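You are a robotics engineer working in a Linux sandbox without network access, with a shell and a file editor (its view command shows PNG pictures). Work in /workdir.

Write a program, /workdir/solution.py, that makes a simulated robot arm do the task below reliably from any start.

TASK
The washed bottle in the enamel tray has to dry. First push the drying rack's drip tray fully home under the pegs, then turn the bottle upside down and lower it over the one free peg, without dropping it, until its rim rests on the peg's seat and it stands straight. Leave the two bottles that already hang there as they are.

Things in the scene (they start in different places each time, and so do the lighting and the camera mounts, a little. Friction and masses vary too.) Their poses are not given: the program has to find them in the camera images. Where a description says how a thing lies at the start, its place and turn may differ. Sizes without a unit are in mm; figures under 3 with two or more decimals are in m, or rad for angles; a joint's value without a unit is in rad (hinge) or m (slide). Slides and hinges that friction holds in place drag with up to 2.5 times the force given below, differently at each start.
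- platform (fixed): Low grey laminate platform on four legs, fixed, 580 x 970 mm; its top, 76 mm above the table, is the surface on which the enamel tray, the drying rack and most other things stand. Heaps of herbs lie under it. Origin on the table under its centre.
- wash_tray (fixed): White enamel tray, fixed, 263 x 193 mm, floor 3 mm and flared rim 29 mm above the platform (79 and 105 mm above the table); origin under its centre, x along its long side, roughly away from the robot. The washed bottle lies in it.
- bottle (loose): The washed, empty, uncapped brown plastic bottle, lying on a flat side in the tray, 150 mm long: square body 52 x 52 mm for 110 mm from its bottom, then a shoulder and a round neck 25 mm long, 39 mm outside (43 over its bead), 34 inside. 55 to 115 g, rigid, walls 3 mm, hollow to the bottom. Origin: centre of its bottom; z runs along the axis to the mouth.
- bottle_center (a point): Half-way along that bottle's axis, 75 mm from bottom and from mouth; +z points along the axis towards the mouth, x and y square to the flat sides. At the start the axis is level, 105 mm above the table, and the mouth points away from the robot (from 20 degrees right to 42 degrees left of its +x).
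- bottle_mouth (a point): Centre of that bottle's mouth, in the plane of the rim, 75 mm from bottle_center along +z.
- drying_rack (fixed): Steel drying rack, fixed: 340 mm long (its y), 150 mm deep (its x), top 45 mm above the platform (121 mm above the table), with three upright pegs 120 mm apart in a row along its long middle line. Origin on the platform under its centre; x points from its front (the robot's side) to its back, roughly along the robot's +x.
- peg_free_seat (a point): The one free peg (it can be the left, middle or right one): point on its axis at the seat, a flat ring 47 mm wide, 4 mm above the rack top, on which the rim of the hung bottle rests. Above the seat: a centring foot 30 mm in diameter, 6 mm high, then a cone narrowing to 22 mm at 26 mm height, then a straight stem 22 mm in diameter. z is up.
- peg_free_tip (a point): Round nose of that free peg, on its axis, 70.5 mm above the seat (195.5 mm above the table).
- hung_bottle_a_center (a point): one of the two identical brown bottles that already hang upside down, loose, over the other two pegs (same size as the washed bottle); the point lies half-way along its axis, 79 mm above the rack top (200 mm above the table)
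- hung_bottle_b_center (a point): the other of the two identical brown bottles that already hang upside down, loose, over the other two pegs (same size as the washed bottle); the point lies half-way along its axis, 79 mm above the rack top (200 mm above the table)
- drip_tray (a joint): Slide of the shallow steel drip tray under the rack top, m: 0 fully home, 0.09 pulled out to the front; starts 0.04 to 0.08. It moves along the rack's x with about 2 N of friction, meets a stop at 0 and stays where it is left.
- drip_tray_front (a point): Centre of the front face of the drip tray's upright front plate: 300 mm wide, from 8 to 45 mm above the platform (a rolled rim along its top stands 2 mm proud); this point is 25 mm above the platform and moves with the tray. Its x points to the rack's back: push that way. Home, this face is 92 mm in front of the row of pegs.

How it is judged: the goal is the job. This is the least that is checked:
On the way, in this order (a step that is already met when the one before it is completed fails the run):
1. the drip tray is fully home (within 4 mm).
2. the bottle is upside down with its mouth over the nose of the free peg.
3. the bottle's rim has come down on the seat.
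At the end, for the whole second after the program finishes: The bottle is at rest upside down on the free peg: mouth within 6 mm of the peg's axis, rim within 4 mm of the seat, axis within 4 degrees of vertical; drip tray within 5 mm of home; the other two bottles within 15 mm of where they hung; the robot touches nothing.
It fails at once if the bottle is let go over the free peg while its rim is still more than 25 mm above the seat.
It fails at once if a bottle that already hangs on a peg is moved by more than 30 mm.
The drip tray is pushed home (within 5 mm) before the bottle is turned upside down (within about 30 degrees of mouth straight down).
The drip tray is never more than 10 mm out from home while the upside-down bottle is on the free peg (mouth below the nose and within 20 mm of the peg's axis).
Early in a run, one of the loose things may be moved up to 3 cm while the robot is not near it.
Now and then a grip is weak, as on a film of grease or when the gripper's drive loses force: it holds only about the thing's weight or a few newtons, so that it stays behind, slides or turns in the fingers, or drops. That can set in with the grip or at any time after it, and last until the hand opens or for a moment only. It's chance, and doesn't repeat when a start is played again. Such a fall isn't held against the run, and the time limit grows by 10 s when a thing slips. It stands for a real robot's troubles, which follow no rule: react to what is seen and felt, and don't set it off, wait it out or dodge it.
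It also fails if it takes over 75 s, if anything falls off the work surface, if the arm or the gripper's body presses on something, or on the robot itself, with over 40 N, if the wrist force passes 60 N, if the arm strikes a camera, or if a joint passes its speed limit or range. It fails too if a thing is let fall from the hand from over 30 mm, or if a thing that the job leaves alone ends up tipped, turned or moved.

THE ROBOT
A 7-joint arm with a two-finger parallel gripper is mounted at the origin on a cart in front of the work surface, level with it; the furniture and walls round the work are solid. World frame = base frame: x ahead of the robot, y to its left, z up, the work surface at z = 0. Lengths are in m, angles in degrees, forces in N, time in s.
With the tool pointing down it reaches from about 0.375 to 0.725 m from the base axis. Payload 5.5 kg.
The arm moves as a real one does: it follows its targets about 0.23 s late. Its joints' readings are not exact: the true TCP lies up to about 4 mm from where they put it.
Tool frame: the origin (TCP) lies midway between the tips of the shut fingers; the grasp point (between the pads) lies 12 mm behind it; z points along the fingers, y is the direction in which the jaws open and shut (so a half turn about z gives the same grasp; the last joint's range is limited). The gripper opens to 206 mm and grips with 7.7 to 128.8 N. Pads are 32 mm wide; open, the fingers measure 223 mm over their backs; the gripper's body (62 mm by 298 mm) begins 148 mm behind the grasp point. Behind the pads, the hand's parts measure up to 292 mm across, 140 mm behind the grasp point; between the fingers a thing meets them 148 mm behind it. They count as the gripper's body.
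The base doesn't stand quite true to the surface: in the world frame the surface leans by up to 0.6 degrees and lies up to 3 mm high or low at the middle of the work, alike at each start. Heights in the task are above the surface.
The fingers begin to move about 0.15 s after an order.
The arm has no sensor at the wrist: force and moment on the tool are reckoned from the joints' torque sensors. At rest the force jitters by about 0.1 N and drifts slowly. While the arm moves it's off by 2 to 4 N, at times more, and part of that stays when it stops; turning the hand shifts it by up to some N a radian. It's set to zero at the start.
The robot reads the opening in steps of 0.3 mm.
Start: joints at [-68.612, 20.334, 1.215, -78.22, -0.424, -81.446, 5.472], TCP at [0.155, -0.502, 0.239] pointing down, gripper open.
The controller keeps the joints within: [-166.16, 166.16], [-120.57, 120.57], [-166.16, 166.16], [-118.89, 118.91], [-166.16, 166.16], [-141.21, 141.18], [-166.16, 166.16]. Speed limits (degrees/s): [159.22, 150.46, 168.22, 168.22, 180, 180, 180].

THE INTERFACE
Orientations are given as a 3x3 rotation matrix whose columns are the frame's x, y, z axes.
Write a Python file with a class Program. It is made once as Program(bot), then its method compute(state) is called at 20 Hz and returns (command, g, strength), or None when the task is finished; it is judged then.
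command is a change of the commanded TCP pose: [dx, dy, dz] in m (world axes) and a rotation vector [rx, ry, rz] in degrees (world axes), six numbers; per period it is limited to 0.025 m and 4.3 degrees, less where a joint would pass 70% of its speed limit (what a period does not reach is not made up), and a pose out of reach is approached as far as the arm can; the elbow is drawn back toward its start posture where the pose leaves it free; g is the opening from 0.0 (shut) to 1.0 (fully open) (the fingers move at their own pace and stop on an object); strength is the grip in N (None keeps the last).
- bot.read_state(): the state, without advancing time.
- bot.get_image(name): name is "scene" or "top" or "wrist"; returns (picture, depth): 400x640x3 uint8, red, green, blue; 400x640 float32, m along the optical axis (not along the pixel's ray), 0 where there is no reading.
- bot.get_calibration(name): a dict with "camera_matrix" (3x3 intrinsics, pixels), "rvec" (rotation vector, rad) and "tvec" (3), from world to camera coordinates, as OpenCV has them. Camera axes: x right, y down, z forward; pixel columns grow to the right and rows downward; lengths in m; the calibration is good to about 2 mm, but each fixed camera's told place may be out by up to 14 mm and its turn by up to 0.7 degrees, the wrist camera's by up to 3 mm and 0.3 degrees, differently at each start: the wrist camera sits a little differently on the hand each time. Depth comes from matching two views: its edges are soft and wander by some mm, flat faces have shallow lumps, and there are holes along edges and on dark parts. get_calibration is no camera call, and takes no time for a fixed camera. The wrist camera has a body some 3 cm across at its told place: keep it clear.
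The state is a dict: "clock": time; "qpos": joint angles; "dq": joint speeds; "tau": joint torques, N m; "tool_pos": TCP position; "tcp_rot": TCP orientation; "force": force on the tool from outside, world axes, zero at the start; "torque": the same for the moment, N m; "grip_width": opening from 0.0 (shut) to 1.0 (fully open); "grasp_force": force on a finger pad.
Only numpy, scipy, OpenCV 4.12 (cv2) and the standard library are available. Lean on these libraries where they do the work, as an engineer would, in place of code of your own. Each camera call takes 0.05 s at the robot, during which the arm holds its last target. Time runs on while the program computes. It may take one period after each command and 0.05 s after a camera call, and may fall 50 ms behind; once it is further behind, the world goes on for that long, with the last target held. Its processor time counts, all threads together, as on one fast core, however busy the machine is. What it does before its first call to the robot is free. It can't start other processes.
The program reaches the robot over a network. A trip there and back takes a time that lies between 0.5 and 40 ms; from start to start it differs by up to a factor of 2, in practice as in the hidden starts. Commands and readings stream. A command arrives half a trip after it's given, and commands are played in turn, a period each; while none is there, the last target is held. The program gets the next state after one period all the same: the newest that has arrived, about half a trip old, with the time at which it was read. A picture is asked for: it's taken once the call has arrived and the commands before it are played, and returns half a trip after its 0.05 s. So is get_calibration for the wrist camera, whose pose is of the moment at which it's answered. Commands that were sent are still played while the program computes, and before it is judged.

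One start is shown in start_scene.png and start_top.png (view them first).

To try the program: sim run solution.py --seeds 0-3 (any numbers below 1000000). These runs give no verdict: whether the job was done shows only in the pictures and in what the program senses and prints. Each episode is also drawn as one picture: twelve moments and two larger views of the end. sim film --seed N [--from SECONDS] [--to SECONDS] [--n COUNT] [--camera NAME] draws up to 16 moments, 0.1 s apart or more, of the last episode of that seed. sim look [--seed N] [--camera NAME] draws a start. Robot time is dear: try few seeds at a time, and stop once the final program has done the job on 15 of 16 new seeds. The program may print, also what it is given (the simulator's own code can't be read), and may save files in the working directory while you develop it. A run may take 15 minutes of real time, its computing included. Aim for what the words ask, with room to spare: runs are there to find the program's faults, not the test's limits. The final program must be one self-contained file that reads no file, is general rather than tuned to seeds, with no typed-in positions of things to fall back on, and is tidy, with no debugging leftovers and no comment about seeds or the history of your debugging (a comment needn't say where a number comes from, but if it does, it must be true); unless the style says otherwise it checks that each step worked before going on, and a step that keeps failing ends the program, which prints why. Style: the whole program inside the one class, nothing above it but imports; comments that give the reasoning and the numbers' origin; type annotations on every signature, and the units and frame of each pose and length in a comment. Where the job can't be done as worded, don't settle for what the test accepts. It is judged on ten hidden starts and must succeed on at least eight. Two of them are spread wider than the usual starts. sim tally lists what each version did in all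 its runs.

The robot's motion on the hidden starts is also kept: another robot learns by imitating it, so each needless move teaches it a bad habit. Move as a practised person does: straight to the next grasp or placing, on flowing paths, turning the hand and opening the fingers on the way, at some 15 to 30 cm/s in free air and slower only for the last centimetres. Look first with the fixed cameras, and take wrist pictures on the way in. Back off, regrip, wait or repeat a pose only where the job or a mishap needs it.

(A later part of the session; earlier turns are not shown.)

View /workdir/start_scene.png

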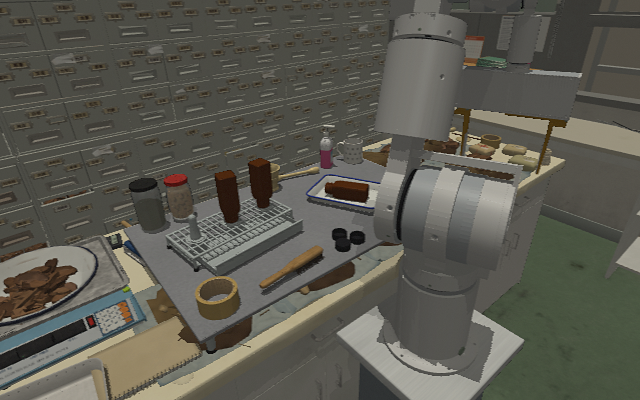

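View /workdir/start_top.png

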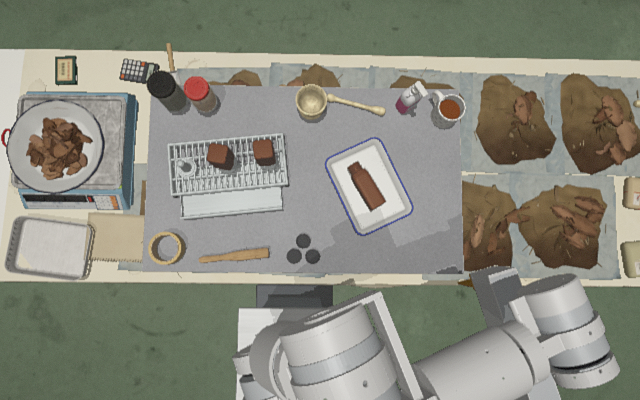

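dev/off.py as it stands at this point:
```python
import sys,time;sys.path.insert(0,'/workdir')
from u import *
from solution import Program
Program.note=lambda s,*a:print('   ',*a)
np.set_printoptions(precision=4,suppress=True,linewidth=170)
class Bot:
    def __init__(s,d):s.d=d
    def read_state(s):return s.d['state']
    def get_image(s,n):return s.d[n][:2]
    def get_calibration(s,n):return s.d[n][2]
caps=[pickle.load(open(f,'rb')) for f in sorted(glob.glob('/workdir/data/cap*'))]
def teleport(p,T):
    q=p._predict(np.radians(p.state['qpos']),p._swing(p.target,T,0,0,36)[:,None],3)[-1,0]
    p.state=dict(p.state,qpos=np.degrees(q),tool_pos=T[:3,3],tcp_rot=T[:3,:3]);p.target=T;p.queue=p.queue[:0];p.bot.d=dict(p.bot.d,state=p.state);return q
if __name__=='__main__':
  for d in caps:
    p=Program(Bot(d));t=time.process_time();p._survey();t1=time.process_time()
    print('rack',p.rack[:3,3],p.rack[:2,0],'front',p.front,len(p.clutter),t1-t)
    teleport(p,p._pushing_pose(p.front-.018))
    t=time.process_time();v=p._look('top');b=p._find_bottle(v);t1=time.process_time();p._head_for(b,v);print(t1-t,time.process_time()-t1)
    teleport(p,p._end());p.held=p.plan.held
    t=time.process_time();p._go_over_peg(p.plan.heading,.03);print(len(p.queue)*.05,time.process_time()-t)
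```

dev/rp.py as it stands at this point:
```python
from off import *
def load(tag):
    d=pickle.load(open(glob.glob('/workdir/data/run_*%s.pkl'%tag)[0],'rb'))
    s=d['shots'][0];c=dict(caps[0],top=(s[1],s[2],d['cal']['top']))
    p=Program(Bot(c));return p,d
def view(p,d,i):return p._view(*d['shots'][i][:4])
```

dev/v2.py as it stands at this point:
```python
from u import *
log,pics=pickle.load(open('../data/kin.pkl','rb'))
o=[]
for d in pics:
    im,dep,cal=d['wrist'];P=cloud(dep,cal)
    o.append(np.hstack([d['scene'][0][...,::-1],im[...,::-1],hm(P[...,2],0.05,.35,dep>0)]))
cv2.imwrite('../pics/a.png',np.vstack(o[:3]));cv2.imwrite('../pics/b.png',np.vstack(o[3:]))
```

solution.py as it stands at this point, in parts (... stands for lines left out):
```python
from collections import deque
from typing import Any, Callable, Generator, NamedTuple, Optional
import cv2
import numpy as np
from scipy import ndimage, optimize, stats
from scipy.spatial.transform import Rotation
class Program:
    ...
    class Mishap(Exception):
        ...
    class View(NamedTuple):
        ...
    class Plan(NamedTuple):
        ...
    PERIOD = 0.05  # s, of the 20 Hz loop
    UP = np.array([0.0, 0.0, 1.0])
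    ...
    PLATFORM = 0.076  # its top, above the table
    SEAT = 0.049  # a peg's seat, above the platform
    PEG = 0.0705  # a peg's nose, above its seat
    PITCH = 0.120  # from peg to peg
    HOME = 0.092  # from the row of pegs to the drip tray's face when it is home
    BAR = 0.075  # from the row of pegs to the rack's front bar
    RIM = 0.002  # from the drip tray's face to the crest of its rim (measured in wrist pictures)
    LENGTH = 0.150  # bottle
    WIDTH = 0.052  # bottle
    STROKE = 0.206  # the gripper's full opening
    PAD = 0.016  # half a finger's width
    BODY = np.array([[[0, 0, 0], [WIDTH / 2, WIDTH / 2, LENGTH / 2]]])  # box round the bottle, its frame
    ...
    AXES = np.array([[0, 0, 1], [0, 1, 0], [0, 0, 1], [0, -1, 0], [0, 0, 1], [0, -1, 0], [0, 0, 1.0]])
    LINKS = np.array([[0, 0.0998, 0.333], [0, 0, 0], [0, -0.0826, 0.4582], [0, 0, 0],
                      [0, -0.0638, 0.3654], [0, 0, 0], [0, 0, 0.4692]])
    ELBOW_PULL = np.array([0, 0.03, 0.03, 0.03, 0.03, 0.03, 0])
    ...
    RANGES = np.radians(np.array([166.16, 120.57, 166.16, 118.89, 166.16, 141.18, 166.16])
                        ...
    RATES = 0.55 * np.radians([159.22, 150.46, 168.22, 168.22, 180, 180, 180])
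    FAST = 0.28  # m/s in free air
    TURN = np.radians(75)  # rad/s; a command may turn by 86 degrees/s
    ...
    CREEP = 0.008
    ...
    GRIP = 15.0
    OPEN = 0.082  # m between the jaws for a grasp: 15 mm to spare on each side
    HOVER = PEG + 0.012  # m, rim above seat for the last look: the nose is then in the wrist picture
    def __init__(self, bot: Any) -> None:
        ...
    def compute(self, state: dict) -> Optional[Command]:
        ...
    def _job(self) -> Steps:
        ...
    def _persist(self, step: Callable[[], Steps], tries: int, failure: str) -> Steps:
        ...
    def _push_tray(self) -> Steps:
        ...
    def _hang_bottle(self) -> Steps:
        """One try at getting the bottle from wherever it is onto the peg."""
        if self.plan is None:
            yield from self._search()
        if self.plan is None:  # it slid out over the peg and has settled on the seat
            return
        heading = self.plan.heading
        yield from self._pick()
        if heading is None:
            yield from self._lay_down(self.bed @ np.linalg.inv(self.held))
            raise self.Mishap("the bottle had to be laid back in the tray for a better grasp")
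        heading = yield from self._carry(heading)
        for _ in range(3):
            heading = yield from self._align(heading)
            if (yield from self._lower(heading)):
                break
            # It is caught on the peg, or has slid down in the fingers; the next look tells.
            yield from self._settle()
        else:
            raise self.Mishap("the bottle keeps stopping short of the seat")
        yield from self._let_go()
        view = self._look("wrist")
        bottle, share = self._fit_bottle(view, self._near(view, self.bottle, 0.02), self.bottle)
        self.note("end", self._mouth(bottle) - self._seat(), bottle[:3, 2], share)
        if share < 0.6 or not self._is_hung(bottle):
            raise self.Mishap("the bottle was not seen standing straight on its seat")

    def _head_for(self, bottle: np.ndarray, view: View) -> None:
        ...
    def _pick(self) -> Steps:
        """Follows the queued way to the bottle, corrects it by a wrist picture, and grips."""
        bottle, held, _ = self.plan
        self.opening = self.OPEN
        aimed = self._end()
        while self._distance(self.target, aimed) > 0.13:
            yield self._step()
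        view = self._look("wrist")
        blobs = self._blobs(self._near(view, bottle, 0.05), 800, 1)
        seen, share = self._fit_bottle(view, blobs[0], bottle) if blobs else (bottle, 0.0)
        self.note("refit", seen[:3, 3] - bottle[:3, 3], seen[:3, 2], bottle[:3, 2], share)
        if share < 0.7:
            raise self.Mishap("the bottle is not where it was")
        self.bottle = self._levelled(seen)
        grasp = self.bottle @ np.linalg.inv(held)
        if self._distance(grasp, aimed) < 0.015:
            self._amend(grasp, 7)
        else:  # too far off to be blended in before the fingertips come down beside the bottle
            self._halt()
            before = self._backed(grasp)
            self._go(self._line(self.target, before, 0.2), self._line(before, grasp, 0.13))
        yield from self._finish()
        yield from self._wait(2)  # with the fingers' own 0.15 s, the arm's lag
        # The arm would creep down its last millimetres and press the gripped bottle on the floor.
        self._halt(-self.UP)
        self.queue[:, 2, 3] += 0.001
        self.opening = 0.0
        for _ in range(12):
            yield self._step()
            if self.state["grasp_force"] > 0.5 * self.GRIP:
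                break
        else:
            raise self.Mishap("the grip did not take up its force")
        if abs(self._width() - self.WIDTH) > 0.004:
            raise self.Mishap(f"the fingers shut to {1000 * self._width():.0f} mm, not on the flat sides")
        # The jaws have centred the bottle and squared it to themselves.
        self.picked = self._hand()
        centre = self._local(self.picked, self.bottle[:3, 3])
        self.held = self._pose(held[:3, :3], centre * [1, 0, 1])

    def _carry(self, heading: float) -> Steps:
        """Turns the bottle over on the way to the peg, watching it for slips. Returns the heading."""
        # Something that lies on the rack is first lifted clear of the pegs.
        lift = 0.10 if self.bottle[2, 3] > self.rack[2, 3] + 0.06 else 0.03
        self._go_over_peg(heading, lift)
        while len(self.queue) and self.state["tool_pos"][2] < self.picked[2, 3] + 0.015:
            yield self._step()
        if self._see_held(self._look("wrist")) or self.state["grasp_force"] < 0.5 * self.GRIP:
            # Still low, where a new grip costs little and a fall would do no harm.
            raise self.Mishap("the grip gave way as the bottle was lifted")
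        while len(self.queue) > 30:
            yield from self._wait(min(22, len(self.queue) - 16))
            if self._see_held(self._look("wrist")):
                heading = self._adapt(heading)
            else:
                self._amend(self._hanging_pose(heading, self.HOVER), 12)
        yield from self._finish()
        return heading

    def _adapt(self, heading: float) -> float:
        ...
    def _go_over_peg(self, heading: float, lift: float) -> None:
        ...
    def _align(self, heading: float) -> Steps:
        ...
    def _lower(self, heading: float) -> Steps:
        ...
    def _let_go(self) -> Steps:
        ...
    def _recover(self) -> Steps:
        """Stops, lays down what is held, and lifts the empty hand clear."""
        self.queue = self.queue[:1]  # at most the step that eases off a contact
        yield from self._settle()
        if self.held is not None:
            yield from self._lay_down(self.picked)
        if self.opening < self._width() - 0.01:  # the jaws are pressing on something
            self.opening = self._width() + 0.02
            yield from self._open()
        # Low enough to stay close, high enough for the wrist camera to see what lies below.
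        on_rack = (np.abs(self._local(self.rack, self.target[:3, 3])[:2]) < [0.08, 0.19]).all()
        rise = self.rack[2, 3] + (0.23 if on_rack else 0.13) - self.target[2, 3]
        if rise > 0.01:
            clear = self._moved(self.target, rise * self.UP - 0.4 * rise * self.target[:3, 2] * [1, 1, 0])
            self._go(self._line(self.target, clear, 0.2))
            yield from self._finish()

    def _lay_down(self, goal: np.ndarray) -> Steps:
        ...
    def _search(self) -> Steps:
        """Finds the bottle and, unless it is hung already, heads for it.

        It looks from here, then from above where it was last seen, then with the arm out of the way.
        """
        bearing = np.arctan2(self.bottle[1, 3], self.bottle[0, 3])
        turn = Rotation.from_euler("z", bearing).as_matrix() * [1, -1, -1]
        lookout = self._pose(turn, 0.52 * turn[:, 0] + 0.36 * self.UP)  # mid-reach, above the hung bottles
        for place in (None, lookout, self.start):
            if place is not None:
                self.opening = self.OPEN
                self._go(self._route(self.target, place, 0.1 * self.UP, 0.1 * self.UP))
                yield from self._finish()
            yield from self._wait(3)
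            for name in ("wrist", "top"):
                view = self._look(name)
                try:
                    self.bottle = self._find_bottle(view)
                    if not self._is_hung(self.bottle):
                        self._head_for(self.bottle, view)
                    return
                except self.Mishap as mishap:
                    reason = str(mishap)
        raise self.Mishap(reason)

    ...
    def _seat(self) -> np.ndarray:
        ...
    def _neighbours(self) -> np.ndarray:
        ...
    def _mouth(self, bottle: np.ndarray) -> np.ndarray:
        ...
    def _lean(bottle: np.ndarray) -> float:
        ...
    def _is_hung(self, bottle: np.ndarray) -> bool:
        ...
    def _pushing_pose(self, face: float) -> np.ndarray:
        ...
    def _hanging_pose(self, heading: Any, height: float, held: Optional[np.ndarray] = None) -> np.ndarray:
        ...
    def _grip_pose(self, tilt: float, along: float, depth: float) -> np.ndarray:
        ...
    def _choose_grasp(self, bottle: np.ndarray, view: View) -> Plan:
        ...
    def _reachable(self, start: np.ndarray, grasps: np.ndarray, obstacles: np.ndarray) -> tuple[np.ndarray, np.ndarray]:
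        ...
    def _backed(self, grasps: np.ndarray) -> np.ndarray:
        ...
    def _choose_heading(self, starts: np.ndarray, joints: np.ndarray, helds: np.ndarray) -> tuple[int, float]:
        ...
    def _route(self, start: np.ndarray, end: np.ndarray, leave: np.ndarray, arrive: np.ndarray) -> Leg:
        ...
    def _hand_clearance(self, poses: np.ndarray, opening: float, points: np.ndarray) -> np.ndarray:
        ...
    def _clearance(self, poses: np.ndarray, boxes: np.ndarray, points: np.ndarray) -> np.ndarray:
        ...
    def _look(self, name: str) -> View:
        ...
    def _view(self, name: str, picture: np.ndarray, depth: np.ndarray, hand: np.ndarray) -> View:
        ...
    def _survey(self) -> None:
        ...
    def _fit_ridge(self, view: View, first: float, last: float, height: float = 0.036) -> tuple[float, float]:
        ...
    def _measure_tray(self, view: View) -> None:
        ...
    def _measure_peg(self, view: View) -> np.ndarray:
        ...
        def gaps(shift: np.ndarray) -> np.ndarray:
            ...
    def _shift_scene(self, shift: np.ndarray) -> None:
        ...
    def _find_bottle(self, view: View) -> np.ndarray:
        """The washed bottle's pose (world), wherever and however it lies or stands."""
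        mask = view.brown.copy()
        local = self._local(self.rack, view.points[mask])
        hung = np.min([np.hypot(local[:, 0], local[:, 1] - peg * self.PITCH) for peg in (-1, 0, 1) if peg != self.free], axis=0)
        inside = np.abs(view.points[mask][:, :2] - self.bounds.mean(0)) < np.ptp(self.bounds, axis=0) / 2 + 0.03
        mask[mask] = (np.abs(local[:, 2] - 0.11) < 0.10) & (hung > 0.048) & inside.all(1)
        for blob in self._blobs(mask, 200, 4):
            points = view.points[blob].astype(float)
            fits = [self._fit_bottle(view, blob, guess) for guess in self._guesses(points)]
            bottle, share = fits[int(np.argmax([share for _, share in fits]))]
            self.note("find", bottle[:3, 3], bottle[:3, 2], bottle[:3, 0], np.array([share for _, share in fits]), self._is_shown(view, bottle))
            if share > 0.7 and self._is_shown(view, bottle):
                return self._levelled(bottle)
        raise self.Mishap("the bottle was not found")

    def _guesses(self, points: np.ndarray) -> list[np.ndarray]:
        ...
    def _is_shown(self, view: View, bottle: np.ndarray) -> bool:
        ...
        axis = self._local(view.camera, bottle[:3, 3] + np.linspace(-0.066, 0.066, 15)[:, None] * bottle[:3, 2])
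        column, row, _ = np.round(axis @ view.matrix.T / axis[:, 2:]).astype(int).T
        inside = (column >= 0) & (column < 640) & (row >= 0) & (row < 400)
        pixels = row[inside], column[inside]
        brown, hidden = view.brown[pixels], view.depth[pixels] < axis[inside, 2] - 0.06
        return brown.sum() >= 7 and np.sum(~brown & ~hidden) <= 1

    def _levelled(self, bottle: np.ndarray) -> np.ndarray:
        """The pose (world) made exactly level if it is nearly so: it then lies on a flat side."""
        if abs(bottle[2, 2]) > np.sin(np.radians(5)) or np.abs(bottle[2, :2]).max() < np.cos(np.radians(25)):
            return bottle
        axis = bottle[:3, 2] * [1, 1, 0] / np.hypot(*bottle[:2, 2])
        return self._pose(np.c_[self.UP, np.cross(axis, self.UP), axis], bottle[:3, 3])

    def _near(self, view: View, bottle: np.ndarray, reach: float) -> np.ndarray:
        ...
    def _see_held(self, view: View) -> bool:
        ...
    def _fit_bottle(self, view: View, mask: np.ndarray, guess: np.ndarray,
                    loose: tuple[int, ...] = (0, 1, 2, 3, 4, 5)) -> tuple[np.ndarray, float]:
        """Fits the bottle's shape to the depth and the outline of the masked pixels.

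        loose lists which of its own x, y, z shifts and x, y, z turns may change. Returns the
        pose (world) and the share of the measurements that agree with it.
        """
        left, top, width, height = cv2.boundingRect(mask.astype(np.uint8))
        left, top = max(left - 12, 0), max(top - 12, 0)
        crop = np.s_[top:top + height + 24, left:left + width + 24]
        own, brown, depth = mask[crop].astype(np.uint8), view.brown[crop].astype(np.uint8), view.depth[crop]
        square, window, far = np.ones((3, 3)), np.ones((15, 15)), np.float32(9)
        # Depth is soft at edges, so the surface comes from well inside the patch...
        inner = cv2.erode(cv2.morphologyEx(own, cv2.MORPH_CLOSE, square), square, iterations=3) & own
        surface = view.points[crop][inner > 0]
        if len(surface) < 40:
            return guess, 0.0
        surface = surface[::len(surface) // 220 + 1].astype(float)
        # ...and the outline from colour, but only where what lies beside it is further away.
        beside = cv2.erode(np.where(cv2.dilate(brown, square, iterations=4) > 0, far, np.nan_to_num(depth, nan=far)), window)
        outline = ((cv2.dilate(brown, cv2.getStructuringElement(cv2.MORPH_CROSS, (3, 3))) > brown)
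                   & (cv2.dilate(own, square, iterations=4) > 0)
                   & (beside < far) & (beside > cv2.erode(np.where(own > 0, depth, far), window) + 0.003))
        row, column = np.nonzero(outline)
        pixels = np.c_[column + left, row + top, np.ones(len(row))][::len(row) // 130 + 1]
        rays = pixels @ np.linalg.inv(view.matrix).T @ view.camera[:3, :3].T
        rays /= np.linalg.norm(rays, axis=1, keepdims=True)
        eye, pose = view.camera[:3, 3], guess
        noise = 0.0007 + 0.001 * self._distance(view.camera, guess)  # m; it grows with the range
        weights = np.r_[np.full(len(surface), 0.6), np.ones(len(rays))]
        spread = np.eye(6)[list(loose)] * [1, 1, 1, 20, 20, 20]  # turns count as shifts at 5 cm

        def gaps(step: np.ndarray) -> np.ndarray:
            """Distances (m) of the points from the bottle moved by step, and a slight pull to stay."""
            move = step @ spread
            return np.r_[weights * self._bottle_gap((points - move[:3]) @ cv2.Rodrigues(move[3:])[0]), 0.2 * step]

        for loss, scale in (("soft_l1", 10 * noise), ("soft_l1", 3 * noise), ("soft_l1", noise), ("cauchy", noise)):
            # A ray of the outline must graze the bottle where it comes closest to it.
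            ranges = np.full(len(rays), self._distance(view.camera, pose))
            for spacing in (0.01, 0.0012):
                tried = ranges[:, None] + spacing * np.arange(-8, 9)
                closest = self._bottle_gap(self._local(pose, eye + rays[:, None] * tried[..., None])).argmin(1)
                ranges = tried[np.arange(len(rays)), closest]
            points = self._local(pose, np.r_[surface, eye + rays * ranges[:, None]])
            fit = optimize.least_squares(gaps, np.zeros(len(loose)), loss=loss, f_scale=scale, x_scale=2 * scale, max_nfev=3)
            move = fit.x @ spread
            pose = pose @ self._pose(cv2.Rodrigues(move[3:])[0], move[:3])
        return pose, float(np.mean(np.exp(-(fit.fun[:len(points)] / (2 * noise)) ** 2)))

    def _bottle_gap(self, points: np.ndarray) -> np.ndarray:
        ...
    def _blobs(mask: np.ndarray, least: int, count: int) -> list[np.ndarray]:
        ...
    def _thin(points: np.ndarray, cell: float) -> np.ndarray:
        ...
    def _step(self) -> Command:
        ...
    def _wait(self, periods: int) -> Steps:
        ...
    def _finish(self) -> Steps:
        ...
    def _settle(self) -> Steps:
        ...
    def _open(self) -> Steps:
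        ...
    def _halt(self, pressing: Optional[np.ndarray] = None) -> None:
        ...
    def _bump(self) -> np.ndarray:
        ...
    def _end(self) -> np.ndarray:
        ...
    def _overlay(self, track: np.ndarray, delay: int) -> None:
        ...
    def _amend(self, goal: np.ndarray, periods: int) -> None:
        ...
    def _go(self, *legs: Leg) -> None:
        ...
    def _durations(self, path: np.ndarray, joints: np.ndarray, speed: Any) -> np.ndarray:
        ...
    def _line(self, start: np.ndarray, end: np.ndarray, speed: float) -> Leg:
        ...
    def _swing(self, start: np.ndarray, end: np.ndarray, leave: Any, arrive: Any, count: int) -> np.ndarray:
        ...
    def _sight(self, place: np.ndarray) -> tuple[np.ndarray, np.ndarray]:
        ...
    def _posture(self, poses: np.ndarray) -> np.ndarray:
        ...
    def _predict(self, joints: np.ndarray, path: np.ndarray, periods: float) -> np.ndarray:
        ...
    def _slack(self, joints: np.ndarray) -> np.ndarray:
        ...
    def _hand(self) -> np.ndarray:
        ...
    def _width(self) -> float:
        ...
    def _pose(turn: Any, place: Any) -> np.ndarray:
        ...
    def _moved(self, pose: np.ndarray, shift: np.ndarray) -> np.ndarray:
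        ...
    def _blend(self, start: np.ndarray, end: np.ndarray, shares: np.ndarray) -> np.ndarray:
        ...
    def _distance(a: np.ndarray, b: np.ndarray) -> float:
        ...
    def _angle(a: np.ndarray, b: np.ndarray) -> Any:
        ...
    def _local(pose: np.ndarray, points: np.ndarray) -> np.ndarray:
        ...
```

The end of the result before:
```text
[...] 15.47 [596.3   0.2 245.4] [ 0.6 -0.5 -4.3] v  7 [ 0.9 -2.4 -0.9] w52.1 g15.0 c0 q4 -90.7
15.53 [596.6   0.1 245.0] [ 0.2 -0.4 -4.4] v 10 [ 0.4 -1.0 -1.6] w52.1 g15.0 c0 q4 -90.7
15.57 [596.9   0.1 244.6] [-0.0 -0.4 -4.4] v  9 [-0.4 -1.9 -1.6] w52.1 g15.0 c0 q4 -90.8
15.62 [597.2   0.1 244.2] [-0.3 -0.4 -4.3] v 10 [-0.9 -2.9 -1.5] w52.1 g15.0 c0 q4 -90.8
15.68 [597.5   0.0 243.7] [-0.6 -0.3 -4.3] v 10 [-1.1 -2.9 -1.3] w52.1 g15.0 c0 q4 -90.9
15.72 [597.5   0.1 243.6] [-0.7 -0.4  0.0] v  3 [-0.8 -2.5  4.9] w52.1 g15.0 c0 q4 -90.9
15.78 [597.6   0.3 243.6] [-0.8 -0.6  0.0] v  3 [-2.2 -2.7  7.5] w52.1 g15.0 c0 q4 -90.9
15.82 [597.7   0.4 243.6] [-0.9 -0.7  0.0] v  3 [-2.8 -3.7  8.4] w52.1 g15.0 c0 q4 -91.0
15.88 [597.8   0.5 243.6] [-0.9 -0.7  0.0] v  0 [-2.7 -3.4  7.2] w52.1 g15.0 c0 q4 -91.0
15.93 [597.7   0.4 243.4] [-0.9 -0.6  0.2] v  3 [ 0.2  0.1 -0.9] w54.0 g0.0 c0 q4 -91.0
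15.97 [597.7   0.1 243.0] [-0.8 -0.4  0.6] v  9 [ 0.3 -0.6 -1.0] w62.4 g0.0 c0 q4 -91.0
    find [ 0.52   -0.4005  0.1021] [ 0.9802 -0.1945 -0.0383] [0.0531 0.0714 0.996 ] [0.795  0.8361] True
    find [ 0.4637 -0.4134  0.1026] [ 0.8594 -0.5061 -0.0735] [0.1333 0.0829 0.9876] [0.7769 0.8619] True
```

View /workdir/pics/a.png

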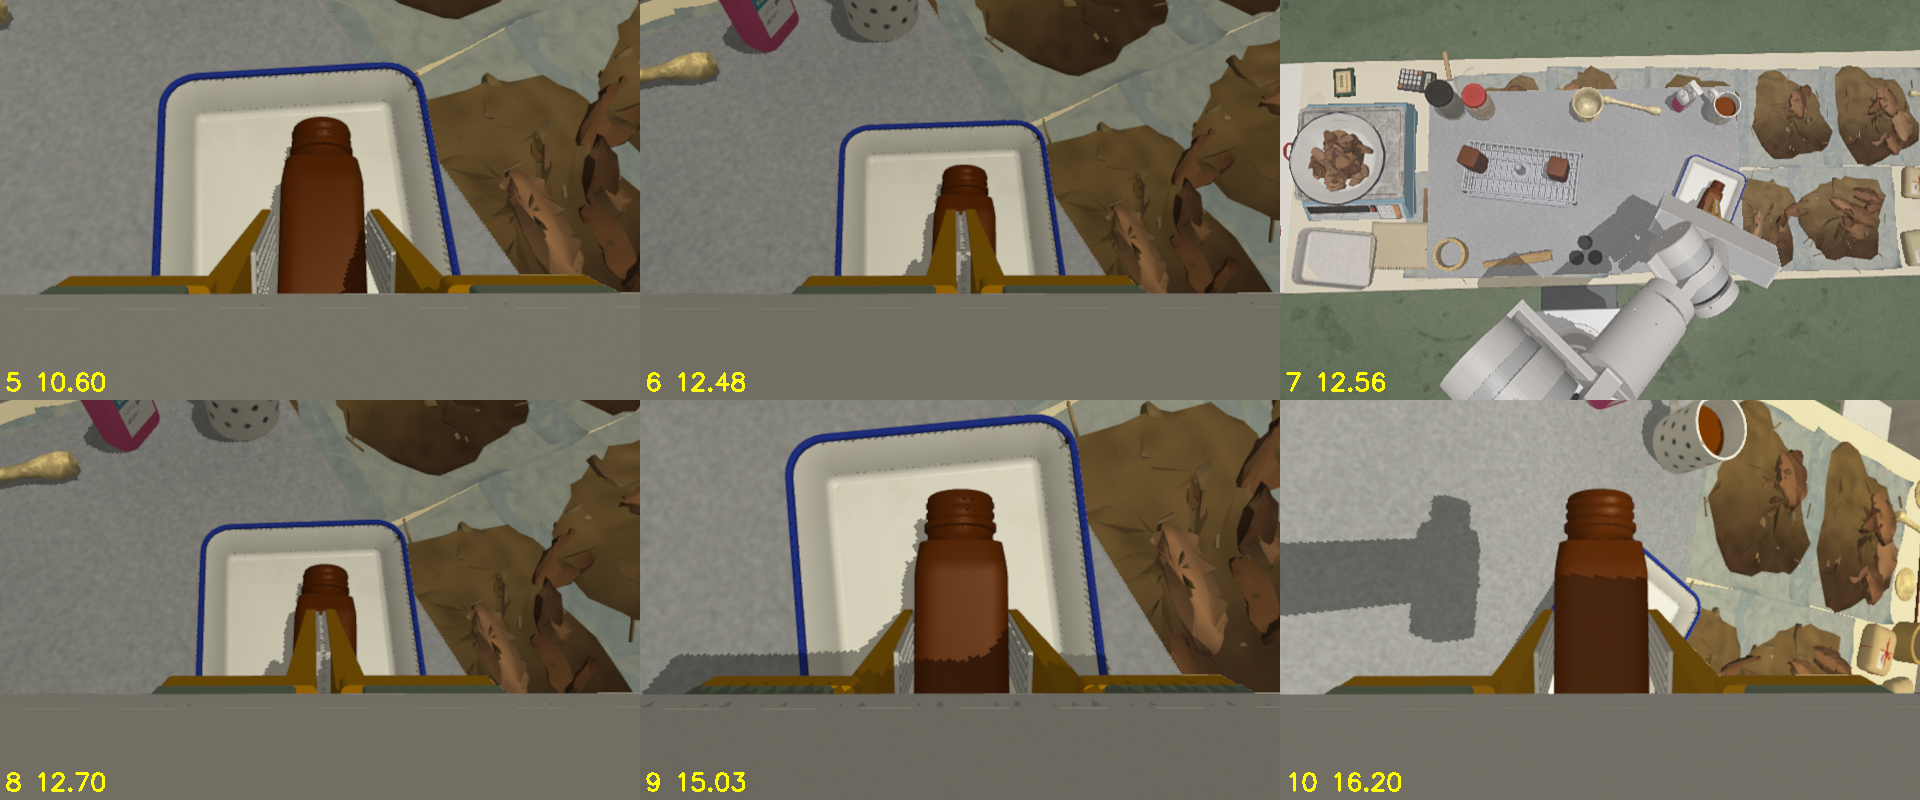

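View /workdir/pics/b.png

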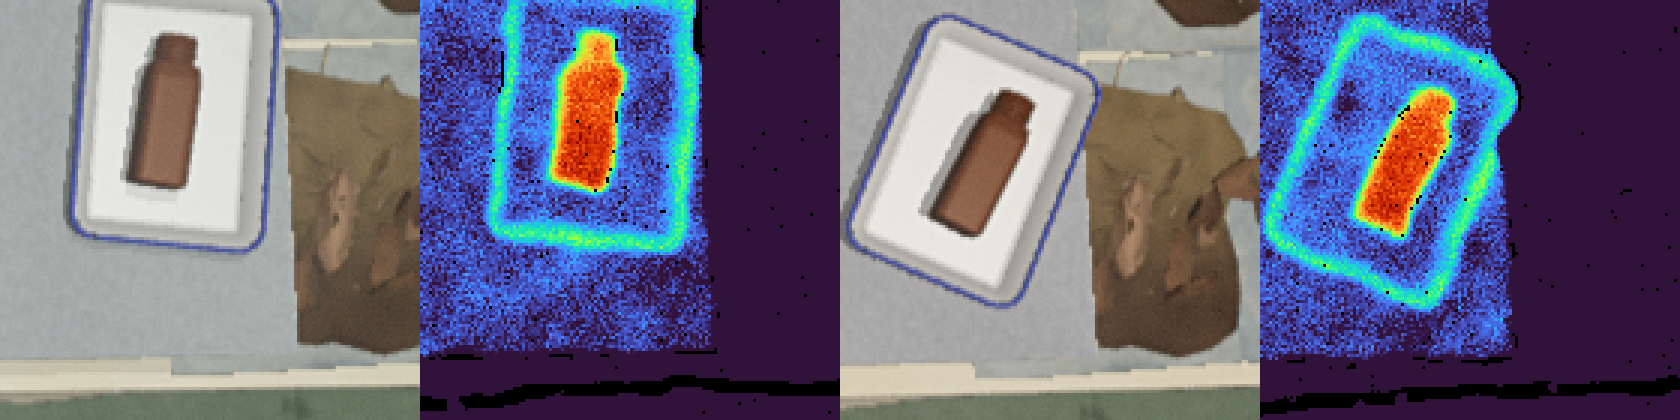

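```bash
cd /workdir; python3 - <<'E'
s=open('/workdir/solution.py').read()
def rep(a,b):
    global s
    assert s.count(a)==1,(s.count(a),a)
    s=s.replace(a,b)
a=s.index("        noise = 0.0007 + 0.001");b=s.index("        spread = np.eye(6)")
s=s[:a]+'''        # Scatter (m) at this range: depth's grows with its square, the outline's with the pixels' size.
        away = self._distance(view.camera, guess)
        noise = np.r_[np.full(len(surface), 0.0014 + 0.002 * away ** 2), np.full(len(rays), 0.0007 + 0.0008 * away)]
'''+s[b:]
rep('''"""Distances (m) of the points from the bottle moved by step, and a slight pull to stay."""''','''"""The points' distances from the bottle moved by step (m), in units of scatter; and a slight pull to stay."""''')
rep("np.r_[weights * self._bottle_gap((points - move[:3]) @ cv2.Rodrigues(move[3:])[0]), 0.2 * step]","np.r_[self._bottle_gap((points - move[:3]) @ cv2.Rodrigues(move[3:])[0]) / noise, 150 * step]")
rep('''(("soft_l1", 10 * noise), ("soft_l1", 3 * noise), ("soft_l1", noise), ("cauchy", noise))''','''(("soft_l1", 10), ("soft_l1", 3), ("soft_l1", 1), ("cauchy", 1))''')
rep("f_scale=scale, x_scale=2 * scale, max_nfev=3)","f_scale=scale, x_scale=0.003 * scale, max_nfev=3)")
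rep('''        return pose, float(np.mean(np.exp(-(fit.fun[:len(points)] / (2 * noise)) ** 2)))''','''        agreement = np.exp(-(fit.fun[:len(points)] / 2) ** 2)
        return pose, float(np.mean([part.mean() for part in np.split(agreement, [len(surface)]) if len(part)]))''')
rep("pose (world) and the share of the measurements that agree with it.","pose (world) and the share of the measurements that agree with it, depth and outline alike.")
rep('''    def _levelled(self, bottle: np.ndarray) -> np.ndarray:
        """The pose (world) made exactly level if it is nearly so: it then lies on a flat side."""
        if abs(bottle[2, 2]) > np.sin(np.radians(5)) or''','''    def _levelled(self, view: View, bottle: np.ndarray) -> np.ndarray:
        """The pose (world) made exactly level if it is so as far as the view can tell: it lies on a flat side."""
        doubt = np.radians(1 + 7 * self._distance(view.camera, bottle))  # the top camera was up to 6 degrees off
        if abs(bottle[2, 2]) > np.sin(doubt) or''')
rep("self._levelled(seen)","self._levelled(view, seen)")
rep("return self._levelled(bottle)","return self._levelled(view, bottle)")
a=s.index("        if self._distance(grasp, aimed) < 0.015");b=s.index("        yield from self._finish()\n        yield from self._wait(2)  # with the")
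s=s[:a]+'''        if self._distance(grasp, aimed) < 0.018 and self._angle(grasp, aimed) < np.radians(12):
            self._amend(grasp, 7)
        else:  # too far off to be blended in before the fingertips come down beside the bottle
            self._halt()
            self._head_for(self.bottle, view)
'''+s[b:]
rep("        bottle, held, _ = self.plan\n","        bottle = self.plan.bottle\n")
rep("        grasp = self.bottle @ np.linalg.inv(held)\n","        grasp = self.bottle @ np.linalg.inv(self.plan.held)\n")
rep("self.held = self._pose(held[:3, :3], centre","self.held = self._pose(self.plan.held[:3, :3], centre")
rep('''        heading = self.plan.heading
        yield from self._pick()
''','''        yield from self._pick()
        heading = self.plan.heading
''')
rep('''            if place is not None:
                self.opening = self.OPEN
''','''            if place is not None:
''')
rep('''        for place in (None, lookout, self.start):
''','''        self.opening = self.OPEN  # shut fingers would hide it
        yield from self._open()
        for place in (None, lookout, self.start):
''')
rep('''        rise = self.rack[2, 3] + (0.23 if on_rack else 0.13) - self.target[2, 3]
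''','''        rise = self.rack[2, 3] + (0.23 if on_rack else 0.13) - self.target[2, 3]
        if not on_rack:
            self.opening = max(self.opening, self.OPEN)
''')
open('/workdir/solution.py','w').write(s)
E
cd dev; cat > o7.py <<'E'
from rp import *
import os
N=[]
Program.note=lambda s,*a:N.append(a)
seen=set()
for f in sorted(glob.glob('/workdir/data/run_*')):
    p,d=load(f[-12:-4]);N.clear();p._survey();key=tuple(p.bed[:2,3].round(2))
    if key in seen or len(d['shots'])<8:continue
    seen.add(key);out=[f[-8:-4]]
    hs=[]
    for i in(0,2):
        N.clear();v=view(p,d,i);b=p._find_bottle(v);n=N[-1];out+=[np.sort(n[4]).round(2),'%.0f'%np.degrees(np.arctan2(b[1,2],b[0,2])),'%.0f'%np.degrees(n[2][2])]
    v=view(p,d,4);bl=p._blobs(p._near(v,b,.05),800,1)[0];f1,s1=p._fit_bottle(v,bl,b);s2=p._fit_bottle(v,bl,b@np.diag([1,-1,-1,1.]))[1];out+=['refit %.2f %.2f %.0f'%(s1,s2,np.degrees(np.arctan2(f1[1,2],f1[0,2])))]
    v=view(p,d,5);h=np.linalg.inv(v.hand)@f1;a=np.arctan2(h[2,2],h[0,2]);p.held=p._grip_pose(a,-.02,.011);N.clear()
    for i in range(5,len(d['shots'])-1):
        if d['shots'][i][4]['grasp_force']>5:
            v=view(p,d,i)
            try:p._see_held(v)
            except p.Mishap:continue
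            hs.append(np.percentile(cv2.cvtColor(cv2.blur(d['shots'][i][1],(3,3)),cv2.COLOR_RGB2HSV)[...,0][150:270,310:340],[1,99]))
    out+=[np.array([n[3] for n in N]).round(2),np.min(hs),np.max(hs)];print(*out)
E
export OMP_NUM_THREADS=1 OPENBLAS_NUM_THREADS=1; python3 o7.py
```

```text
9385 [0.77 0.93] 52 -2 [0.79 0.93] 51 -3 refit 0.94 0.67 52 [0.94 0.93 0.92] 11.0 12.0
Traceback (most recent call last):
  File "/workdir/dev/o7.py", line 13, in <module>
    v=view(p,d,4);bl=p._blobs(p._near(v,b,.05),800,1)[0];f1,s1=p._fit_bottle(v,bl,b);s2=p._fit_bottle(v,bl,b@np.diag([1,-1,-1,1.]))[1];out+=['refit %.2f %.2f %.0f'%(s1,s2,np.degrees(np.arctan2(f1[1,2],f1[0,2])))]
                     ~~~~~~~~~~~~~~~~~~~~~~~~~~~~~~~~^^^
IndexError: list index out of range
```

```bash
cd /workdir/dev; sed -i "s/if key in seen or len(d\['shots'\])<8:continue/if key in seen or len(d['shots'])<8 or max(l[0]['grasp_force'] for l in d['log'])<14.9 or '21559' in f:continue/" o7.py; export OMP_NUM_THREADS=1 OPENBLAS_NUM_THREADS=1; python3 o7.py
```

```text
9385 [0.77 0.93] 52 -2 [0.79 0.93] 51 -3 refit 0.94 0.67 52 [0.94 0.93 0.92] 11.0 12.0
0652 [0.77 0.92] 3 -0 [0.76 0.92] 4 2 refit 0.92 0.74 3 [0.92 0.91 0.94 0.93] 11.0 14.0
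3665 [0.77 0.93] 0 -3 [0.78 0.91] 0 -1 refit 0.85 0.67 1 [0.93 0.92 0.92] 9.0 12.0
Traceback (most recent call last):
  File "/workdir/dev/o7.py", line 21, in <module>
    out+=[np.array([n[3] for n in N]).round(2),np.min(hs),np.max(hs)];print(*out)
                                               ~~~~~~^^^^
ValueError: zero-size array to reduction operation minimum which has no identity
```

```bash
cd /workdir/dev; sed -i "s/or '21559' in f/or '21559' in f or '7129' in f or '5504' in f/; s/np.min(hs),np.max(hs)/np.min(hs or 0),np.max(hs or 0)/" o7.py; export OMP_NUM_THREADS=1 OPENBLAS_NUM_THREADS=1; python3 o7.py
```

```text
9385 [0.77 0.93] 52 -2 [0.79 0.93] 51 -3 refit 0.94 0.67 52 [0.94 0.93 0.92] 11.0 12.0
0652 [0.77 0.92] 3 -0 [0.76 0.92] 4 2 refit 0.92 0.74 3 [0.92 0.91 0.94 0.93] 11.0 14.0
3665 [0.77 0.93] 0 -3 [0.78 0.91] 0 -1 refit 0.85 0.67 1 [0.93 0.92 0.92] 9.0 12.0
1681 [0.79 0.93] 18 1 [0.78 0.93] 18 1 refit 0.88 0.73 17 [0.92 0.92 0.91 0.92] 10.0 12.0
2300 [0.76 0.92] 1 1 [0.77 0.92] 1 -0 refit 0.93 0.71 1 [0.9  0.88 0.92 0.9 ] 10.0 13.0
0254 [0.77 0.92] 18 2 [0.76 0.93] 18 -1 refit 0.92 0.63 18 [0.91 0.9  0.88 0.92] 11.0 13.0
2333 [0.77 0.78] -148 3 [0.78 0.8 ] 33 -0 refit 0.94 0.70 34 [0.9  0.92 0.89 0.91] 11.0 13.0
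8247 [0.77 0.91] -15 -2 [0.78 0.92] -15 -1 refit 0.92 0.69 -15 [0.91 0.91 0.91] 11.0 12.0
0725 [0.75 0.92] -5 1 [0.76 0.92] -5 1 refit 0.75 0.57 -6 [0.82 0.9  0.88 0.9 ] 9.0 12.0
9786 [0.8 0.9] -31 -5 [0.78 0.92] -30 -3 refit 0.93 0.71 -29 [0.92 0.92 0.91 0.91] 11.0 13.0
4393 [0.77 0.91] 5 -2 [0.77 0.92] 5 -1 refit 0.78 0.63 4 [0.93 0.93 0.92 0.92] 11.0 12.0
6837 [0.77 0.94] 7 -1 [0.76 0.92] 7 -1 refit 0.93 0.62 7 [0.9  0.93 0.92 0.92] 11.0 13.0
7508 [0.76 0.87] -11 -4 [0.8  0.84] -11 -4 refit 0.91 0.65 -11 [0.9  0.9  0.91 0.91] 10.0 12.0
```

```bash
cd /workdir/dev; sed 's/        agreement = /        self.dbg=(pixels,fit.fun[len(surface):len(points)],fit.fun[:len(surface)]);agreement = /' ../solution.py > soldbg.py; cat > o8.py <<'E'
import off,soldbg;off.Program=soldbg.Program
from rp import *
Program.note=lambda s,*a:0
o=[]
for tag,i in(('2333',0),('2333',2),('7508',2),('0725',4),('4393',4),('3665',4)):
    p,d=load(tag);p._survey();b=p._find_bottle(view(p,d,2));v=view(p,d,i);bl=p._blobs(p._near(v,b,.05),200,1)[0]
    g=[g for g in p._guesses(v.points[bl].astype(float)) if g[:3,2]@b[:3,2]>0][0] if i<4 else b
    f,s=p._fit_bottle(v,bl,g);px,r,rs=p.dbg;print(tag,s,g[:3,3]-f[:3,3],f[:3,0],np.mean(np.exp(-rs**2/4)),np.mean(r),np.median(r))
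    k=8 if i<4 else 3;c=px[:,:2].mean(0).astype(int);h=300//k
    im=cv2.resize(d['shots'][i][1][c[1]-h:c[1]+h,c[0]-h:c[0]+h,::-1],(600,600),interpolation=0)
    for (x,y,_),e in zip(px,r):cv2.circle(im,(int((x+.5-c[0]+h)*300/h),int((y+.5-c[1]+h)*300/h)),3,(0,255,0) if abs(e)<1.5 else (0,0,255) if e>0 else (255,0,0),-1)
    o.append(im)
cv2.imwrite('../pics/a.png',np.vstack([np.hstack(o[:3]),np.hstack(o[3:])]))
E
python3 o8.py
```

View /workdir/pics/a.png

```text
2333 0.8319500180135633 [-0.003   0.0044  0.0021] [-0.0667  0.0159  0.9976] 0.9320544555114626 -0.7627186788813863 -0.2573745972713211
2333 0.8418690338095449 [-0.0036  0.0044  0.0032] [-0.0194  0.0369  0.9991] 0.9094547299560759 -0.605800579736448 -0.19579077121369703
7508 0.8378728478970608 [-0.0022  0.0071  0.0027] [0.0936 0.0941 0.9911] 0.9116283217859643 -0.5097638974034137 -0.36444363311162103
0725 0.7506400382983265 [0.011  0.0036 0.0019] [-0.0066  0.0155  0.9999] 0.9454715250510357 -2.182704220469213 -0.9754552509291801
4393 0.7811871784908287 [-0.0142 -0.002   0.0035] [-0.0129  0.0298  0.9995] 0.9161892941091242 -0.7532654762989738 -0.757338589782304
3665 0.8525227385512102 [-0.018   0.0011  0.0045] [-0.0099  0.0342  0.9994] 0.9423344512204537 -0.6383534766729543 -0.24891739703255947
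```

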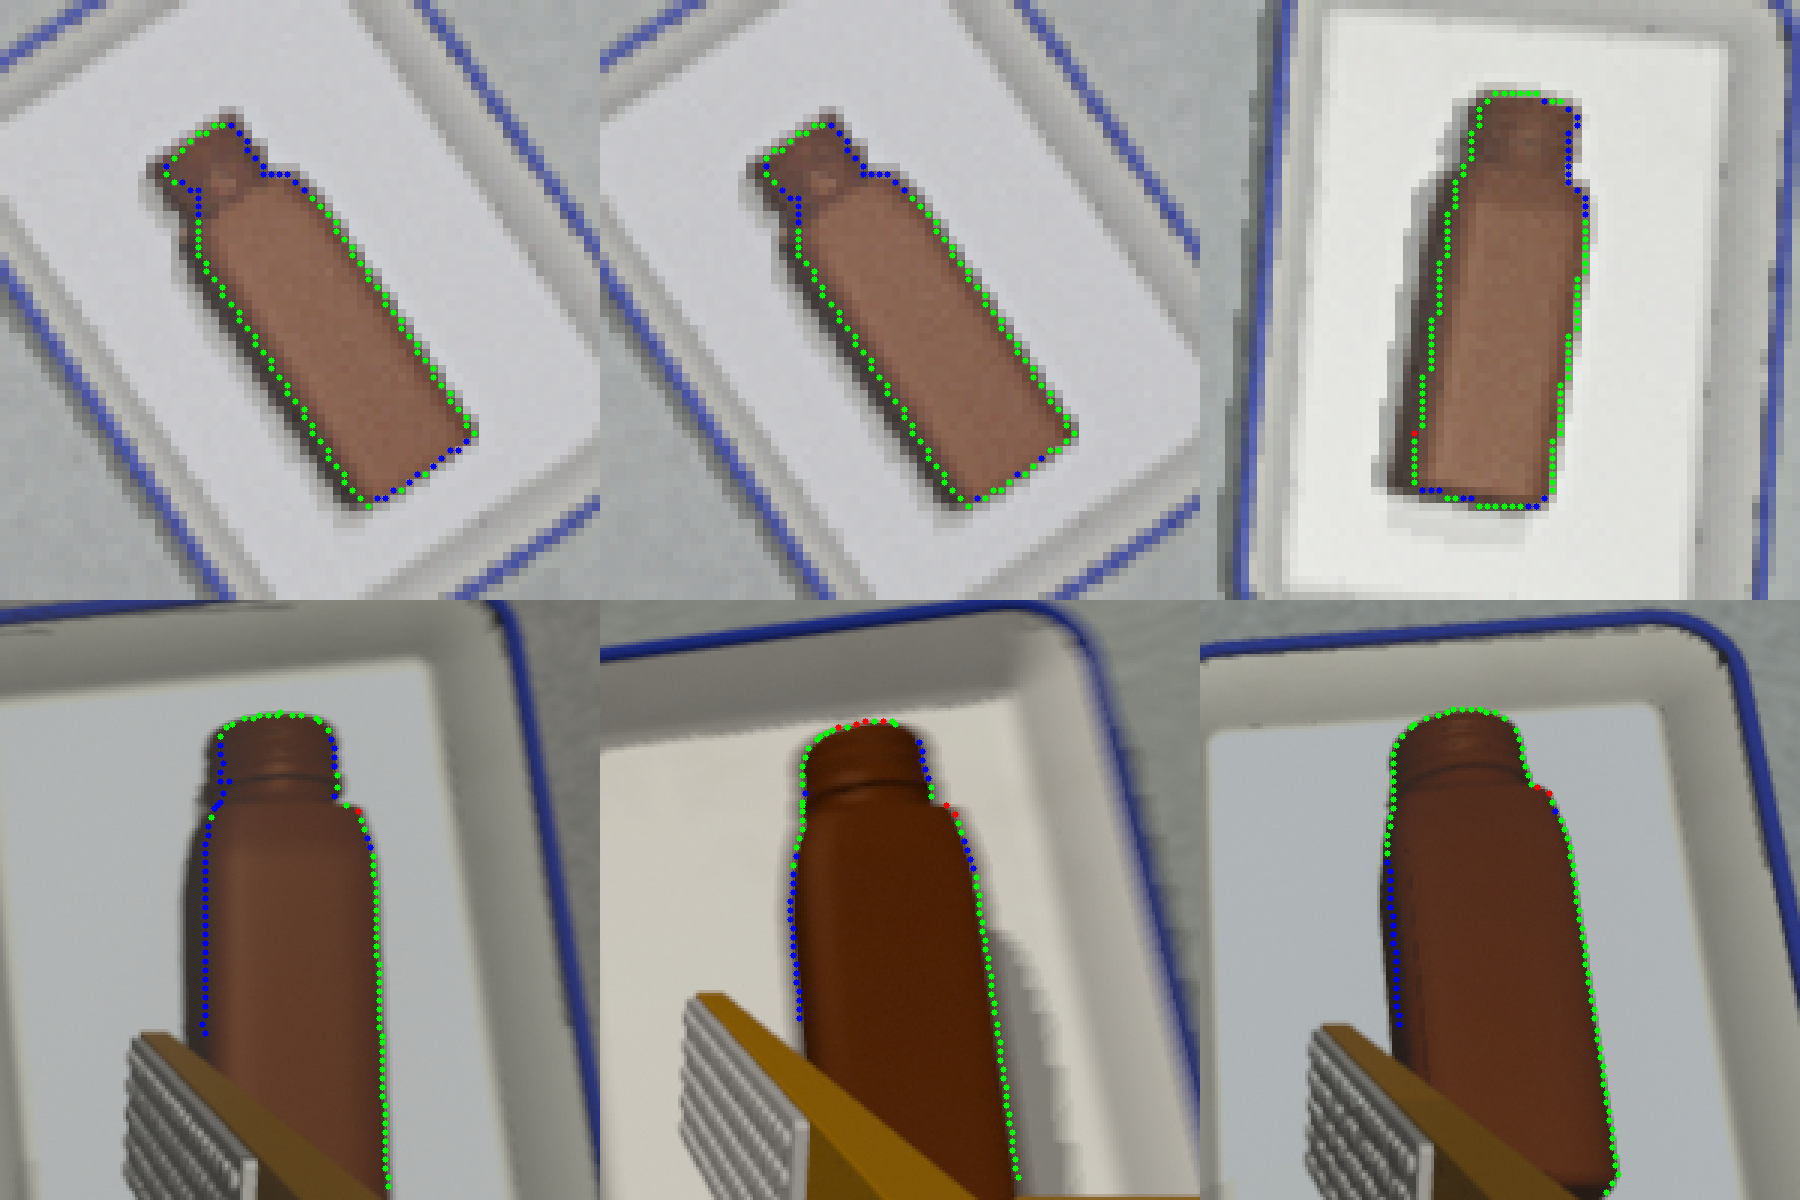

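```bash
cd /workdir/dev; cat > o9.py <<'E'
from rp import *
Program.note=lambda s,*a:0
seen=set();o=[]
for f in sorted(glob.glob('/workdir/data/run_*'))[::-1]:
    p,d=load(f[-12:-4]);p._survey();key=tuple(p.bed[:2,3].round(2))
    if key in seen or len(d['shots'])<8:continue
    seen.add(key);out=[f[-8:-4]]
    for i in(0,4,6):
        im=d['shots'][i][1];v=view(p,d,i);m=p._near(v,p.bed,.03) if i<6 else v.brown&(v.depth<.3)
        m=cv2.erode(m.astype(np.uint8),np.ones((5,5)))>0
        if not m.any():continue
        h=cv2.cvtColor(im,cv2.COLOR_RGB2HSV);out+=['|',np.percentile(im.min(2),[.1,1]),np.median(im[m],0),np.median(h[m],0)[:2]]
    print(*out);o.append(cv2.resize(np.vstack([d['shots'][0][1],d['shots'][4][1]])[...,::-1],None,fx=.43,fy=.43,interpolation=cv2.INTER_AREA))
o+=[o[0]*0]*(14-len(o))
cv2.imwrite('../pics/a.png',np.vstack([np.hstack(o[:7]),np.hstack(o[7:14])]))
E
python3 o9.py
```

View /workdir/pics/a.png

```text
7508 | [42. 51.] [142. 106.  85.] [ 11. 101.] | [14. 22.] [97. 59. 40.] [ 11. 149.] | [13. 16.] [58. 33. 18.] [ 11. 178.]
6837 | [ 8. 35.] [150. 106.  78.] [ 12. 123.] | [0. 3.] [82. 38.  9.] [ 12. 225.]
4393 | [ 8. 33.] [110.  59.  31.] [ 11. 182.] | [0. 3.] [77. 33.  5.] [ 12. 236.] | [1. 3.] [94. 43. 11.] [ 12. 225.]
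9786 | [29. 44.] [140.  96.  71.] [ 11. 126.] | [0. 2.] [78. 37. 11.] [ 12. 219.]
0725 | [ 9. 35.] [134.  84.  54.] [ 11. 152.] | [13. 24.] [93. 58. 41.] [ 10. 139.] | [18. 26.] [98. 53. 29.] [ 10. 174.]
8247 | [ 5. 35.] [141.  86.  54.] [ 11. 156.] | [0. 2.] [100.  45.  10.] [ 12. 229.] | [2. 4.] [71. 30.  7.] [ 11. 228.]
2333 | [32. 44.] [138. 100.  83.] [ 10. 102.] | [0. 1.] [80. 39. 11.] [ 12. 220.] | [1. 3.] [73. 34.  7.] [ 12. 232.]
0254 | [ 7. 34.] [135.  87.  58.] [ 11. 145.] | [0. 2.] [81. 37.  8.] [ 12. 228.] | [1. 4.] [81. 36.  7.] [ 12. 231.]
2300 | [ 9. 36.] [148.  94.  63.] [ 11. 146.] | [0. 2.] [110.  54.  17.] [ 12. 214.] | [0. 5.] [80. 40. 11.] [ 12. 220.]
1681 | [12. 36.] [128.  76.  47.] [ 11. 162.] | [3. 7.] [105.  69.  51.] [ 11. 134.] | [ 9. 16.] [83. 52. 30.] [ 11. 171.]
5504 | [ 6. 34.] [109.  59.  32.] [ 11. 181.] | [0. 3.] [84. 39.  9.] [ 12. 225.]
3665 | [ 6. 33.] [130.  78.  46.] [ 11. 164.] | [ 4. 18.] [85. 46. 28.] [  9. 171.] | [10. 14.] [68. 39. 19.] [ 11. 187.]
0652 | [15. 40.] [144.  99.  73.] [ 11. 126.] | [0. 2.] [88. 43. 14.] [ 12. 214.] | [4. 7.] [103.  49.  11.] [ 12. 222.]
9385 | [13. 38.] [117.  70.  43.] [ 11.  160.5] | [3. 6.] [78. 40. 15.] [ 12. 206.] | [5. 7.] [53. 26.  9.] [ 12. 216.]
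```

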